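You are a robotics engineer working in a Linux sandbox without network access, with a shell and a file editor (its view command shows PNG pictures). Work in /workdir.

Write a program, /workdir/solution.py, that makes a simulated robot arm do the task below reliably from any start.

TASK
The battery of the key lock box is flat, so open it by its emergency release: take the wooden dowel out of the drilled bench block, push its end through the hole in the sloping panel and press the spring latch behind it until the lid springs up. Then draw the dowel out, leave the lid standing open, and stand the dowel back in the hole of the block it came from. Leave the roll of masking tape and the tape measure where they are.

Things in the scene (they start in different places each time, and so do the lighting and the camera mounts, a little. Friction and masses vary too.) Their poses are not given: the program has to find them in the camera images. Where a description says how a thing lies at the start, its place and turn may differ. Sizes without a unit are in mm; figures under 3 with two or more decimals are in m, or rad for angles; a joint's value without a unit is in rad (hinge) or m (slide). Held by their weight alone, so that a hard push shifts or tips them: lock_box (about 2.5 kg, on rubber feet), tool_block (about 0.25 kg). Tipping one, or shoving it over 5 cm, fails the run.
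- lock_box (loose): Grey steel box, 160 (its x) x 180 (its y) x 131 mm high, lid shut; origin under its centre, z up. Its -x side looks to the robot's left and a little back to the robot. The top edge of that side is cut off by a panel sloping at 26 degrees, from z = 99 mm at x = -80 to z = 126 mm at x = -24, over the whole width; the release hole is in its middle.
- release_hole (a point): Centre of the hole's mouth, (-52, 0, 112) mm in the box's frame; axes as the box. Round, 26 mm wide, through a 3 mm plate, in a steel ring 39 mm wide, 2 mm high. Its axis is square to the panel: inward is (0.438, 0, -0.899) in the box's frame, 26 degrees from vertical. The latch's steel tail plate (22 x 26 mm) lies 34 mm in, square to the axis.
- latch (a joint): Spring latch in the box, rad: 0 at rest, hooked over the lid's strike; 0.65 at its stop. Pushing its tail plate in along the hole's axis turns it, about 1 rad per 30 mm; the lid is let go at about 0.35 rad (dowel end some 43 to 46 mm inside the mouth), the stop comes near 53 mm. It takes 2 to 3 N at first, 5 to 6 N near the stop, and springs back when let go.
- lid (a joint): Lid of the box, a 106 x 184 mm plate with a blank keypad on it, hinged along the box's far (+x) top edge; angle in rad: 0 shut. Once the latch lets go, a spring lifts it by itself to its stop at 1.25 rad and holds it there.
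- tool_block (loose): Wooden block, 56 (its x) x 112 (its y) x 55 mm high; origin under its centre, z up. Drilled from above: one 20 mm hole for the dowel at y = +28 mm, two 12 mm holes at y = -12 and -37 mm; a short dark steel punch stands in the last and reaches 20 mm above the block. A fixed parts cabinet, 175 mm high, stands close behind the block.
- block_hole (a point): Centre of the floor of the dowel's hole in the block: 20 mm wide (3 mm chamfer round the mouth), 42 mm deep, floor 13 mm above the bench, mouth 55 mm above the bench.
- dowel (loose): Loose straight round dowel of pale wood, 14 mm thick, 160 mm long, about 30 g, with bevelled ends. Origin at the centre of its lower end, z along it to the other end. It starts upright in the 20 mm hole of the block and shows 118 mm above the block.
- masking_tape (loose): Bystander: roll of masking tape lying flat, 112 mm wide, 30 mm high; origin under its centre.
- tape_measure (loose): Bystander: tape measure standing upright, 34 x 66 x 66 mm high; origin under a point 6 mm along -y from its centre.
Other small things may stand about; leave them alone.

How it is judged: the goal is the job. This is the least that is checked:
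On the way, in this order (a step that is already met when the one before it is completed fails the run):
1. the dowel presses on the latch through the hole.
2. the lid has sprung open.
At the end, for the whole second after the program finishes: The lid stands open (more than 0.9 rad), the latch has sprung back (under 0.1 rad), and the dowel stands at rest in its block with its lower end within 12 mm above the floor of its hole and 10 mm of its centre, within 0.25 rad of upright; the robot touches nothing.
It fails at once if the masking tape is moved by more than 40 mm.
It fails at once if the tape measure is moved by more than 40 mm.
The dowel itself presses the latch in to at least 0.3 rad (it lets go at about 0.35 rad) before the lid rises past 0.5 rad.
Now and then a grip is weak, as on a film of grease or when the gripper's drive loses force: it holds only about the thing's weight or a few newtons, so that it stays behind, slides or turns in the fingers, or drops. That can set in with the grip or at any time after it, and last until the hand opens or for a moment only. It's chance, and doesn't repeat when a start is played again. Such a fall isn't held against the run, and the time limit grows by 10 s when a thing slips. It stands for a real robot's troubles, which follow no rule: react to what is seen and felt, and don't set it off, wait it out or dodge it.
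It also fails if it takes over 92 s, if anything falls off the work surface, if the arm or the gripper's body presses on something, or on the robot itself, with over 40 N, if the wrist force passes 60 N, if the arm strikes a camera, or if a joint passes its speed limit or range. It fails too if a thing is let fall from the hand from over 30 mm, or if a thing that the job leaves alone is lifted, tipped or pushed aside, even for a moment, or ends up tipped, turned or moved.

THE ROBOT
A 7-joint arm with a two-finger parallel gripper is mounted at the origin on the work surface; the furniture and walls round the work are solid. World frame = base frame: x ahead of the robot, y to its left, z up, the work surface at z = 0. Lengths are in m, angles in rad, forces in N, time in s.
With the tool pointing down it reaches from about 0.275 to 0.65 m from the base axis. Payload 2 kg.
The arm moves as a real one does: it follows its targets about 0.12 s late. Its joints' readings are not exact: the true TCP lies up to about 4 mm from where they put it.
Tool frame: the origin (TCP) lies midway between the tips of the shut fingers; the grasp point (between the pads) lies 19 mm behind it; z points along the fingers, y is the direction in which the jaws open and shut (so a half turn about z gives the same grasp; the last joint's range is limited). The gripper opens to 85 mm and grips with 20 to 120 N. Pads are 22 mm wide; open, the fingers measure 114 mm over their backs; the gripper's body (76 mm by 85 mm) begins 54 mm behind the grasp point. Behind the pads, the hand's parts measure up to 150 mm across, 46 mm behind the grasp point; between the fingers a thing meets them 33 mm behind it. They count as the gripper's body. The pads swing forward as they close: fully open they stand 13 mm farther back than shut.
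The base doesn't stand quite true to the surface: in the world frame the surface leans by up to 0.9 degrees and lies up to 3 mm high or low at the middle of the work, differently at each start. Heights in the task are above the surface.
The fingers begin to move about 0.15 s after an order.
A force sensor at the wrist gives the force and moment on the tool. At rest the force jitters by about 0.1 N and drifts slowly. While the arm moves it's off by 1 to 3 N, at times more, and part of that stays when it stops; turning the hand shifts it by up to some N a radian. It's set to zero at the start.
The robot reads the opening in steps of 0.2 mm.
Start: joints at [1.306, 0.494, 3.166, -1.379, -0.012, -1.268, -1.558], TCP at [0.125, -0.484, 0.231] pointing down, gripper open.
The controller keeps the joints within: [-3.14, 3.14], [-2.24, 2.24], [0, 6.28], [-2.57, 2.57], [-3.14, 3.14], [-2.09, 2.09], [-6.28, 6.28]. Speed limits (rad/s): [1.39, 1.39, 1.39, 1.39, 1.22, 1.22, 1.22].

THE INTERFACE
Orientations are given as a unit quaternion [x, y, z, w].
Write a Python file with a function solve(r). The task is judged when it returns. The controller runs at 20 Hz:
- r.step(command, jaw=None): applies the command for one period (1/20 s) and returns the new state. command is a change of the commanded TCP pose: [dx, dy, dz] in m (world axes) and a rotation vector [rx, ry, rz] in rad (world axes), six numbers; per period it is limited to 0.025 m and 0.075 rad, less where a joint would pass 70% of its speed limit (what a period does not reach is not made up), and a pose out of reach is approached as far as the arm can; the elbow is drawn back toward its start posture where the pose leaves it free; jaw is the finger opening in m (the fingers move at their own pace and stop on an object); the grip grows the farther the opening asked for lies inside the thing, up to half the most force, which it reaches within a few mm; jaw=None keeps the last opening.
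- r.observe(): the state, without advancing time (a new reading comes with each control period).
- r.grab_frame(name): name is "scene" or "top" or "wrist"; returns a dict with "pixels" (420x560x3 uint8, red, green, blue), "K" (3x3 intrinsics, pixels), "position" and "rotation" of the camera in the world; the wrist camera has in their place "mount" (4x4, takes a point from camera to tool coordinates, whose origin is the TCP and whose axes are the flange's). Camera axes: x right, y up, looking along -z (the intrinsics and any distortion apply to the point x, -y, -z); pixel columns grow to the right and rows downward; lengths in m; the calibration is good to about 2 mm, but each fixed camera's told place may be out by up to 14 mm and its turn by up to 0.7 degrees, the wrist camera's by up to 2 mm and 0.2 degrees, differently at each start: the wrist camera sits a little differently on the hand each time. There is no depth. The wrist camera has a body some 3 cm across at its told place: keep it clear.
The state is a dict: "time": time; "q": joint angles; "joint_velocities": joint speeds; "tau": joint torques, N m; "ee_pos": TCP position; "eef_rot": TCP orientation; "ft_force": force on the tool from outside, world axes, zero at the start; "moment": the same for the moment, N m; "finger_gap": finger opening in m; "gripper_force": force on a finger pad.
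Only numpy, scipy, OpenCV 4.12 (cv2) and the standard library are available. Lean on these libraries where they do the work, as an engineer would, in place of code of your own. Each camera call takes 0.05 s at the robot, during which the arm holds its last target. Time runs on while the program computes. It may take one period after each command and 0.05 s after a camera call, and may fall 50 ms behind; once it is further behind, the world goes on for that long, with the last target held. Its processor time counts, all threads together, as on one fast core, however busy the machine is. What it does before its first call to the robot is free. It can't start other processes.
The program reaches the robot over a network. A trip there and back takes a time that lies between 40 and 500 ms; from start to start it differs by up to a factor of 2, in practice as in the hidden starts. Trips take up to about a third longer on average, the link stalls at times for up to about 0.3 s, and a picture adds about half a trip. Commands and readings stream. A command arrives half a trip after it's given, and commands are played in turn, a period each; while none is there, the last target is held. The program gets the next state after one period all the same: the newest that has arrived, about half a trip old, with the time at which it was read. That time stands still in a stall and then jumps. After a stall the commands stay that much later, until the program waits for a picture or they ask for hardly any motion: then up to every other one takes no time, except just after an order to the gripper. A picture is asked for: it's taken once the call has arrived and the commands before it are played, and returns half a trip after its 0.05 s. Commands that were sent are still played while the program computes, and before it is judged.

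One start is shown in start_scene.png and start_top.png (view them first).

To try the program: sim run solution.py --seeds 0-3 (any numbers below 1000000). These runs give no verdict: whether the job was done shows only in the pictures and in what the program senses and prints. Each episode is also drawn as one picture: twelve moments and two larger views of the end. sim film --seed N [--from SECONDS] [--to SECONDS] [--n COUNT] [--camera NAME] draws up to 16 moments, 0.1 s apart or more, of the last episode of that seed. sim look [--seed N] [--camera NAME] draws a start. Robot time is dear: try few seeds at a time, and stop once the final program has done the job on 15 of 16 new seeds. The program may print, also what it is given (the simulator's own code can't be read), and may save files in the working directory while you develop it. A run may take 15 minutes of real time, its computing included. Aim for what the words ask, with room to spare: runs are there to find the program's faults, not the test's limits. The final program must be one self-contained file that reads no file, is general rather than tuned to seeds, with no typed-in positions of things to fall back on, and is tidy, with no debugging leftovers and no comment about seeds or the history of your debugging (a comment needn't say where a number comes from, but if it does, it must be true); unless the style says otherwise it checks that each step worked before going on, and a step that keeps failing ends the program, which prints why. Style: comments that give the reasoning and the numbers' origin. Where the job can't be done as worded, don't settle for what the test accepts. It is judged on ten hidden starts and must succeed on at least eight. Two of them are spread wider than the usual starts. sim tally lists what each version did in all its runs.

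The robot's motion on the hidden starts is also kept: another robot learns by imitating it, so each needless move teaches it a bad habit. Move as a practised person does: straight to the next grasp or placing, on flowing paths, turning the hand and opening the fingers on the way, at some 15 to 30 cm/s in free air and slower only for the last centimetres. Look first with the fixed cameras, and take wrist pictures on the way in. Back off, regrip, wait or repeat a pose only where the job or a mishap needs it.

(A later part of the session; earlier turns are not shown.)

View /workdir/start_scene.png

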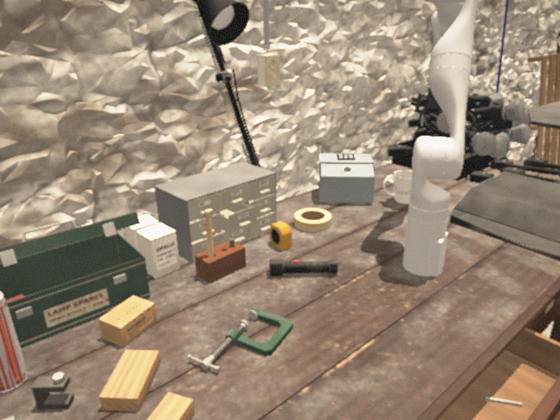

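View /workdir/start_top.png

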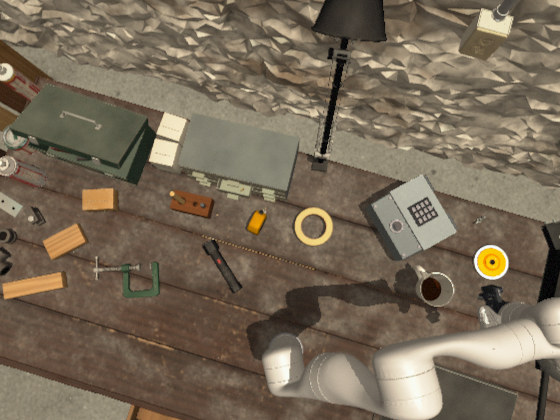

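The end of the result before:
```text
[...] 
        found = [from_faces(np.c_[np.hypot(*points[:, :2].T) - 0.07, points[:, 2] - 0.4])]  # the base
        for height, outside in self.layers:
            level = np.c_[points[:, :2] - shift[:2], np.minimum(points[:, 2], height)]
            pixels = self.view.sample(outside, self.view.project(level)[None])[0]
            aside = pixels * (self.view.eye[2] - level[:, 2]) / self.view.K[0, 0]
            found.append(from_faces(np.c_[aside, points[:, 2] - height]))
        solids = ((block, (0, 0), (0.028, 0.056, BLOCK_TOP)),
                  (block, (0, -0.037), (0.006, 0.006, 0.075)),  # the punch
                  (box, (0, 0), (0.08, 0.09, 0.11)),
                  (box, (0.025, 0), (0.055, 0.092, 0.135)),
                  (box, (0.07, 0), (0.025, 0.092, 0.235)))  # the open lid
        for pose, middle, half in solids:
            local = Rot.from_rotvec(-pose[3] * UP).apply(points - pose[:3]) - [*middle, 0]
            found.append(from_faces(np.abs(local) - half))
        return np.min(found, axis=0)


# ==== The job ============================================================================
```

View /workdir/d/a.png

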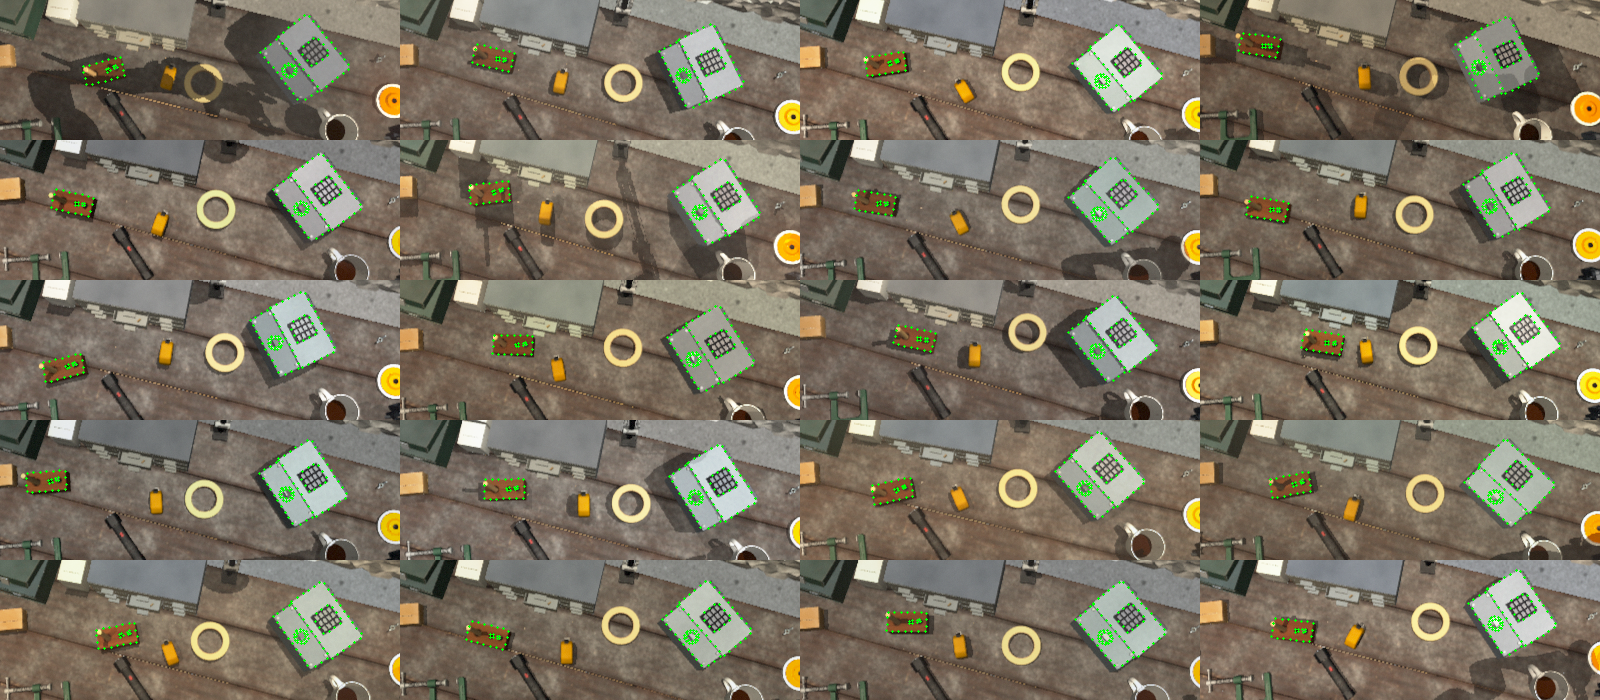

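```bash
cd /workdir; python3 - <<'E'
import pickle,numpy as np
from ed import *
rep('        if score < 0.2:\n','        if score < 0.15:  # a block in deep shadow scores about 0.3\n')
rep('''# Spheres (x, y, z, radius) in the tool frame: fingers at 30 mm opening, their links, the
# gripper's body, the wrist camera and the arm's last link.
WRIST_CAMERA = np.array([-0.056, -0.014, -0.154])
''','''WRIST_CAMERA = np.array([-0.056, -0.014, -0.154])  # in the tool frame, from its told mount
# Spheres (x, y, z, radius) in the tool frame: fingers at 30 mm opening, their links, the
# gripper's body, the arm's last link and the wrist camera.
''')
rep('''        return ends.mean(axis=-2, keepdims=True) + axis_of(ends)[..., None, :] * [[-0.08], [0.08]]''','''        half = axis_of(ends)[..., None, :] * DOWEL_LEN / 2
        return ends.mean(axis=-2, keepdims=True) + half * [[-1], [1]]''')
save()
from scipy.spatial.transform import Rotation as Rot
for run in (21,18,19,15,12):
    D=pickle.load(open('d/run%d.pkl'%run,'rb'));F=[f for f in D['frames'] if f['name']=='wrist' and f['after']['finger_gap']<.015];a,b=F[0],F[1]
    z=Rot.from_quat(b['after']['eef_rot']).apply([0,0,1]);L=[l[2] for l in D['log'][a['i']:b['i']]]
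    on=next(s for s in L if (s['ft_force']-a['after']['ft_force'])@z<-1.7)
    print(run,'depth by touch',34+(b['after']['ee_pos']-on['ee_pos'])@z*1e3,'min grip',min(l[2]['gripper_force'] for l in D['log'][a['i']-55:a['i']]))
E
sim run solution.py --seeds 200-207
```

```text
21 depth by touch 47.036023833348075 min grip 2.7285260187636595
18 depth by touch 49.695318174219764 min grip 31.60074477083981
19 depth by touch 49.23570220561263 min grip 31.95776399474198
15 depth by touch 46.42164821468117 min grip 31.814355308306403
12 depth by touch 47.496944186547466 min grip 32.09141414263286
seed 200: ran (22.87 s, 0.47 s of it while the program computed)
  peaks (forces smoothed over 0.04 s; joint_speed as a share of its limit): {'wrist_N': 4.51, 'joint_speed': 0.55}
  printed:
    Done: the lid stands open and the dowel is back in its block.
seed 201: ran (22.31 s, 0.47 s of it while the program computed)
  peaks (forces smoothed over 0.04 s; joint_speed as a share of its limit): {'wrist_N': 4.73, 'joint_speed': 0.57}
  printed:
    Done: the lid stands open and the dowel is back in its block.
seed 202: ran (23.64 s, 0.42 s of it while the program computed)
  peaks (forces smoothed over 0.04 s; joint_speed as a share of its limit): {'wrist_N': 4.74, 'joint_speed': 0.6}
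  printed:
    Done: the lid stands open and the dowel is back in its block.
seed 203: ran (22.29 s, 0.47 s of it while the program computed)
  peaks (forces smoothed over 0.04 s; joint_speed as a share of its limit): {'wrist_N': 4.54, 'joint_speed': 0.54}
  printed:
    Done: the lid stands open and the dowel is back in its block.
seed 204: ran (22.2 s, 0.47 s of it while the program computed)
  peaks (forces smoothed over 0.04 s; joint_speed as a share of its limit): {'wrist_N': 4.86, 'joint_speed': 0.56}
  printed:
    Done: the lid stands open and the dowel is back in its block.
seed 205: ran (23.13 s, 0.47 s of it while the program computed)
  peaks (forces smoothed over 0.04 s; joint_speed as a share of its limit): {'wrist_N': 4.76, 'joint_speed': 0.54}
  printed:
    Done: the lid stands open and the dowel is back in its block.
seed 206: ran (22.42 s, 0.49 s of it while the program computed)
  peaks (forces smoothed over 0.04 s; joint_speed as a share of its limit): {'wrist_N': 4.82, 'joint_speed': 0.55}
  printed:
    Done: the lid stands open and the dowel is back in its block.
seed 207: ran (21.88 s, 0.48 s of it while the program computed)
  peaks (forces smoothed over 0.04 s; joint_speed as a share of its limit): {'wrist_N': 4.93, 'joint_speed': 0.58}
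  printed:
    Done: the lid stands open and the dowel is back in its block.
seed 200 drawn, picture: /workdir/pics/film_38_200.png
seed 201 drawn, picture: /workdir/pics/film_38_201.png
seed 202 drawn, picture: /workdir/pics/film_38_202.png
seed 203 drawn, picture: /workdir/pics/film_38_203.png
seed 204 drawn, picture: /workdir/pics/film_38_204.png
seed 205 drawn, picture: /workdir/pics/film_38_205.png
seed 206 drawn, picture: /workdir/pics/film_38_206.png
seed 207 drawn, picture: /workdir/pics/film_38_207.png
8 run
```

```bash
cd /workdir; sim run solution.py --seeds 208-215 | grep -v drawn; python3 ends.py $(seq 200 207); cp d/a.png d/b.png; python3 ends.py $(seq 208 215); sim tally
```

View /workdir/d/b.png

View /workdir/d/a.png

```text
seed 208: ran (21.99 s, 0.44 s of it while the program computed)
  peaks (forces smoothed over 0.04 s; joint_speed as a share of its limit): {'wrist_N': 4.72, 'joint_speed': 0.56}
  printed:
    Done: the lid stands open and the dowel is back in its block.
seed 209: ran (23.82 s, 0.39 s of it while the program computed)
  peaks (forces smoothed over 0.04 s; joint_speed as a share of its limit): {'wrist_N': 4.64, 'joint_speed': 0.53}
  printed:
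    Done: the lid stands open and the dowel is back in its block.
seed 210: ran (22.16 s, 0.51 s of it while the program computed)
  peaks (forces smoothed over 0.04 s; joint_speed as a share of its limit): {'wrist_N': 4.48, 'joint_speed': 0.57}
  printed:
    Done: the lid stands open and the dowel is back in its block.
seed 211: ran (23.39 s, 0.44 s of it while the program computed)
  peaks (forces smoothed over 0.04 s; joint_speed as a share of its limit): {'wrist_N': 4.94, 'joint_speed': 0.6}
  printed:
    Done: the lid stands open and the dowel is back in its block.
seed 212: ran (22.0 s, 0.39 s of it while the program computed)
  peaks (forces smoothed over 0.04 s; joint_speed as a share of its limit): {'wrist_N': 4.45, 'joint_speed': 0.6}
  printed:
    Done: the lid stands open and the dowel is back in its block.
seed 213: ran (21.95 s, 0.39 s of it while the program computed)
  peaks (forces smoothed over 0.04 s; joint_speed as a share of its limit): {'wrist_N': 4.34, 'joint_speed': 0.56}
  printed:
    Done: the lid stands open and the dowel is back in its block.
seed 214: ran (25.0 s, 0.38 s of it while the program computed)
  peaks (forces smoothed over 0.04 s; joint_speed as a share of its limit): {'wrist_N': 3.5, 'joint_speed': 0.62}
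  printed:
    Done: the lid stands open and the dowel is back in its block.
seed 215: ran (23.32 s, 0.28 s of it while the program computed)
  peaks (forces smoothed over 0.04 s; joint_speed as a share of its limit): {'wrist_N': 4.81, 'joint_speed': 0.66}
  printed:
    Done: the lid stands open and the dowel is back in its block.
8 run
versions 1-8: 13 runs
version 9, dev.py: 1 runs, on seeds 12; peak wrist force 2 N, highest fall 0 mm, largest shift of a thing to be left alone 0 mm
version 10, dev.py: 2 runs, on seeds 13-14; peak wrist force 45 N, highest fall 120 mm, largest shift of a thing to be left alone 2 mm
version 11, dev.py: 1 runs, on seeds 11; peak wrist force 23 N, highest fall 43 mm, largest shift of a thing to be left alone 0 mm
version 12, dev.py: 1 runs, on seeds 12; peak wrist force 4 N, highest fall 0 mm, largest shift of a thing to be left alone 0 mm
version 13, dev.py: 1 runs, on seeds 13; peak wrist force 18 N, highest fall 238 mm, largest shift of a thing to be left alone 2 mm
version 14, dev.py: 1 runs, on seeds 11; peak wrist force 4 N, highest fall 1 mm, largest shift of a thing to be left alone 0 mm
version 15, dev.py: 1 runs, on seeds 13; peak wrist force 5 N, highest fall 92 mm, largest shift of a thing to be left alone 2 mm
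version 16, dev.py: 1 runs, on seeds 15; peak wrist force 4 N, highest fall 0 mm, largest shift of a thing to be left alone 0 mm
version 17, solution.py: 6 runs, on seeds 100-105; peak wrist force 5 N, highest fall 1 mm, largest shift of a thing to be left alone 0 mm
version 18, dev.py: 1 runs, on seeds 16; peak wrist force 9 N, highest fall 128 mm, largest shift of a thing to be left alone 0 mm
version 19, dev.py: 1 runs, on seeds 17; peak wrist force 7 N, highest fall 27 mm, largest shift of a thing to be left alone 0 mm
version 20, solution.py as it stands: 16 runs, on seeds 200-215; peak wrist force 5 N, highest fall 2 mm, largest shift of a thing to be left alone 0 mm
```

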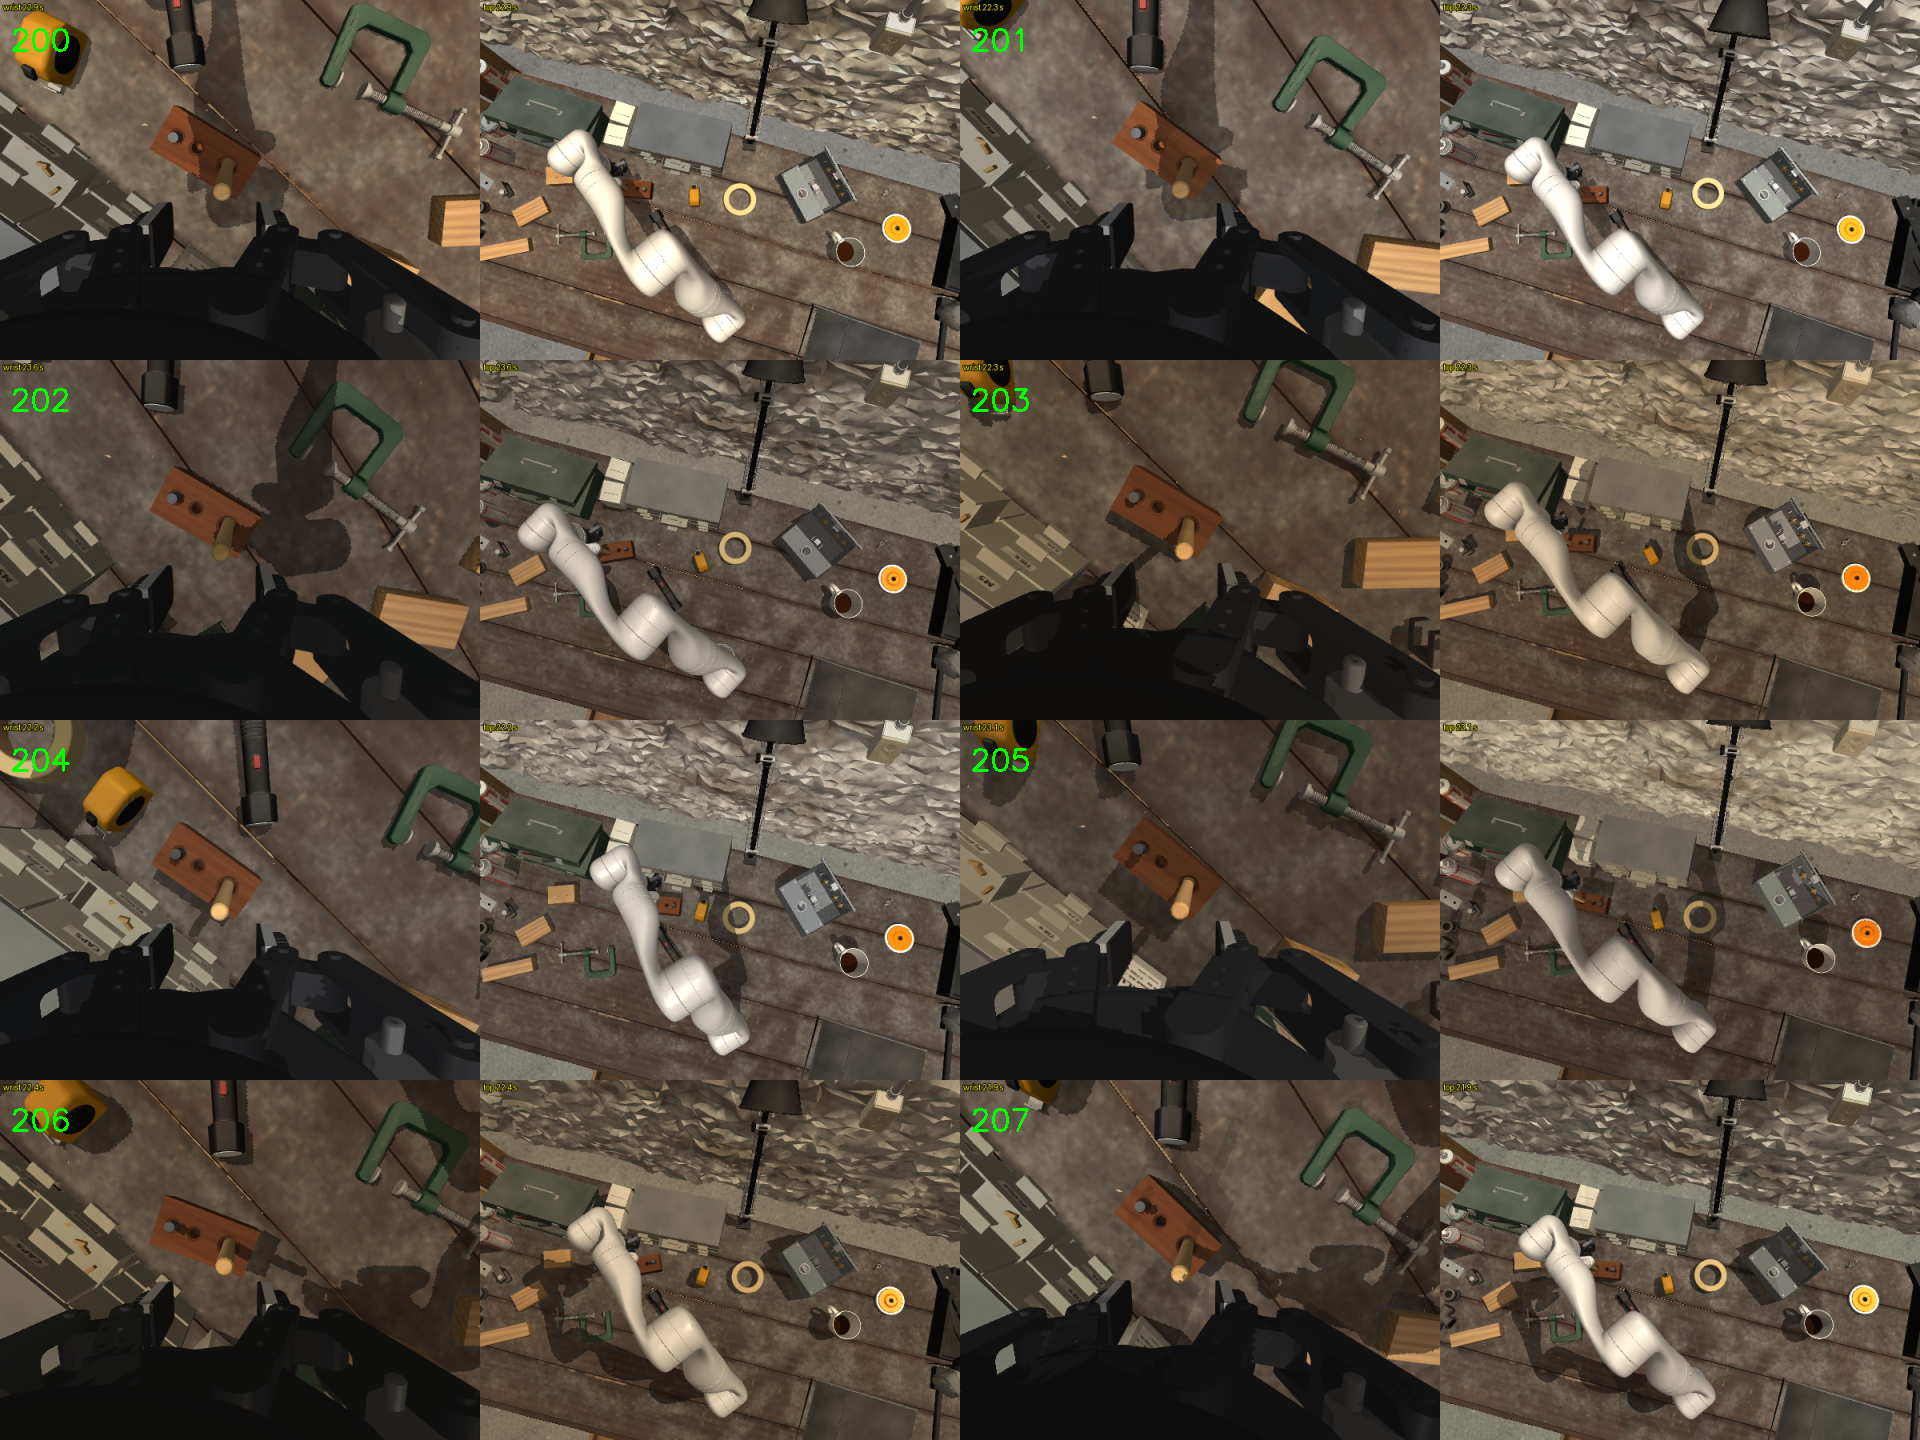

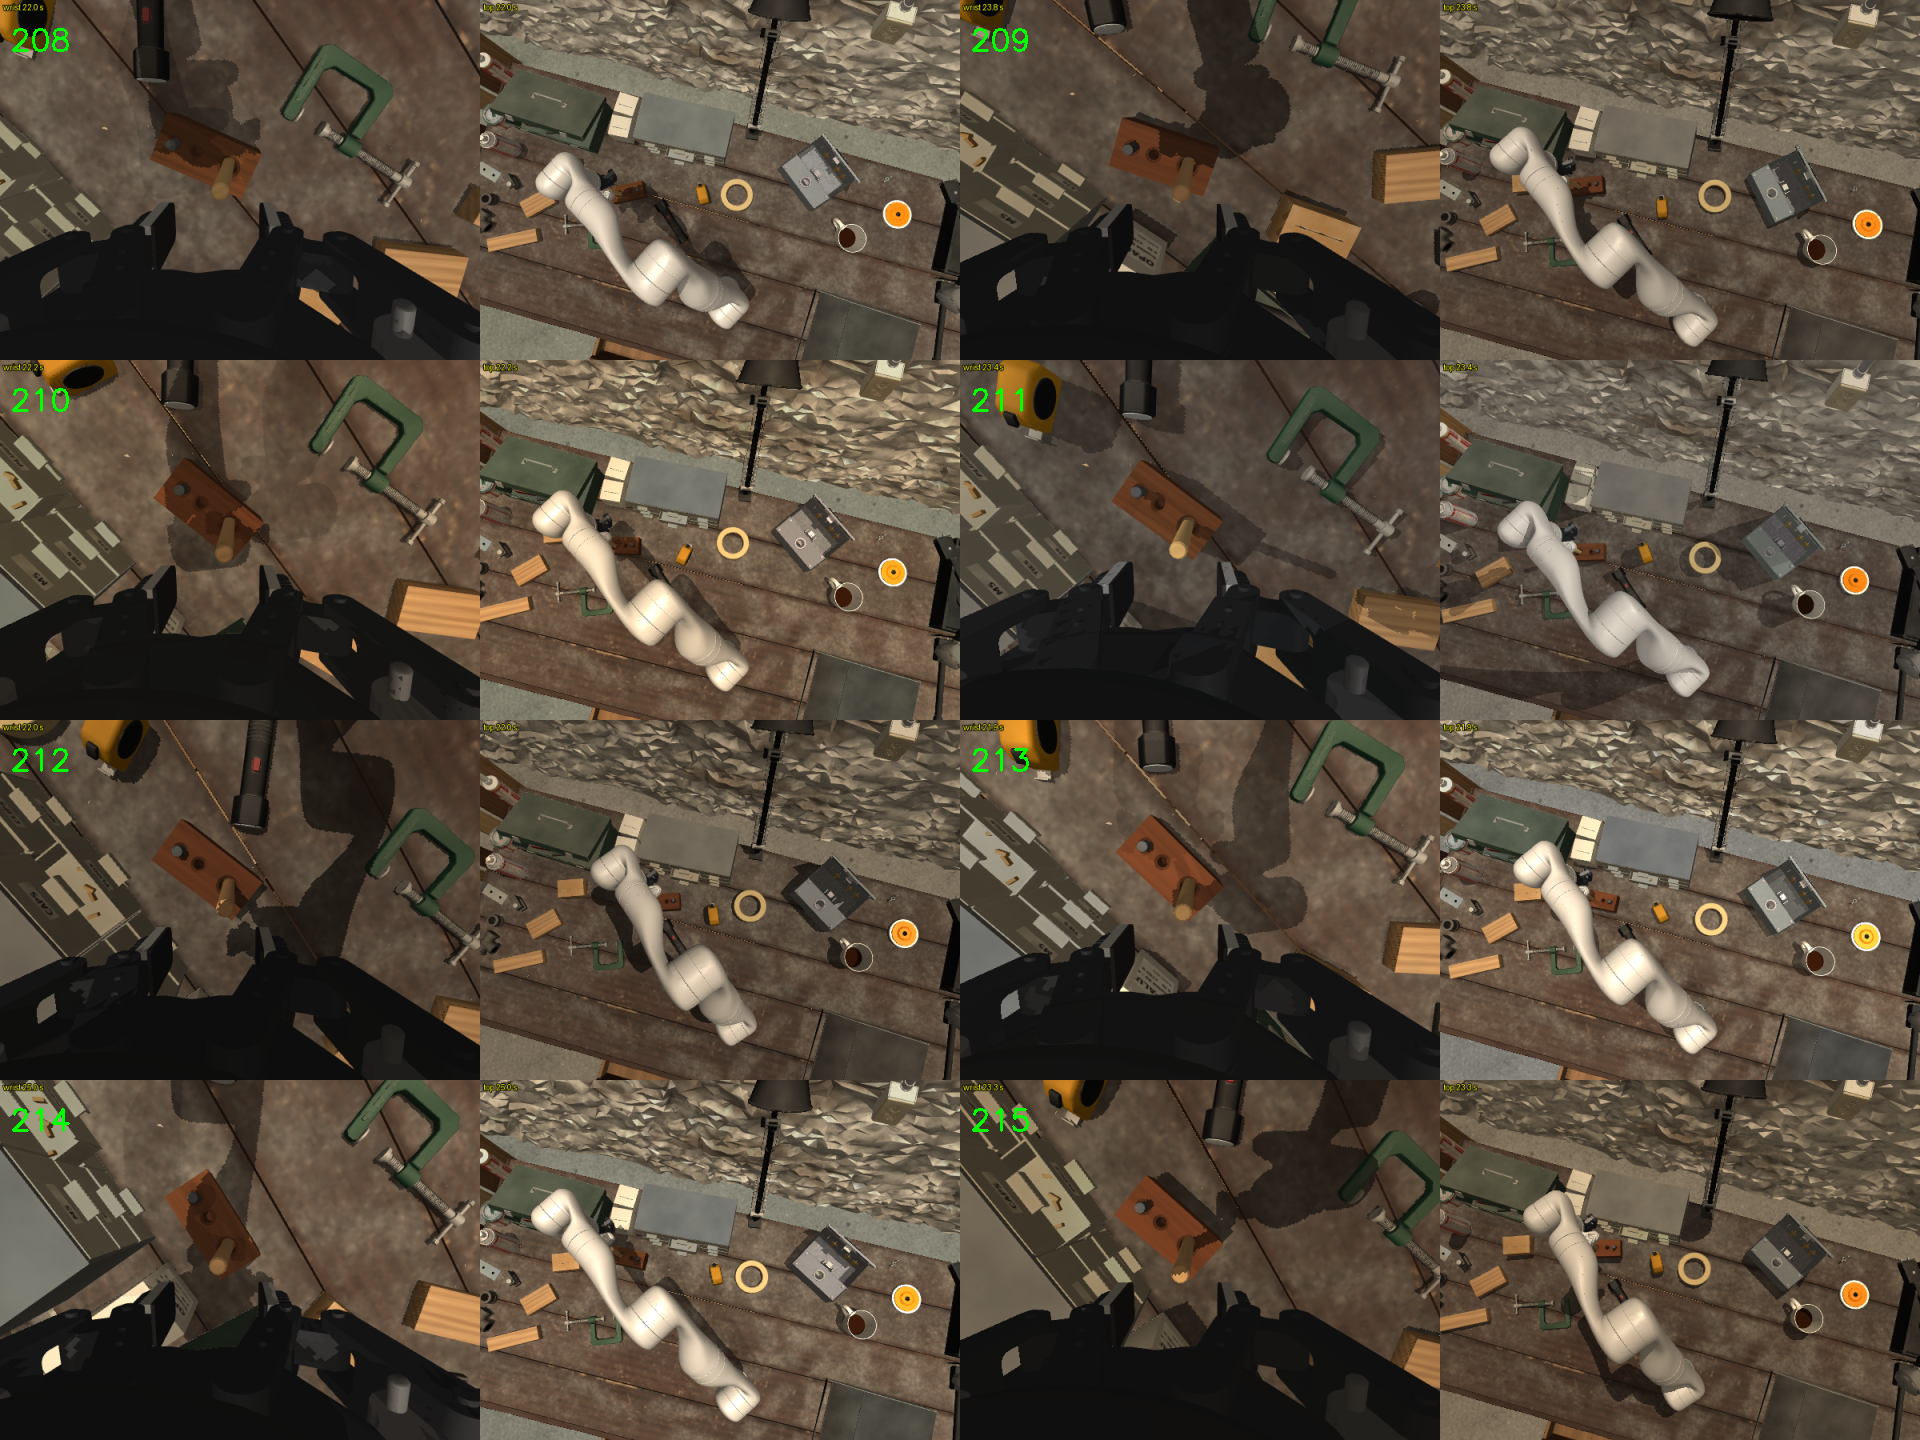

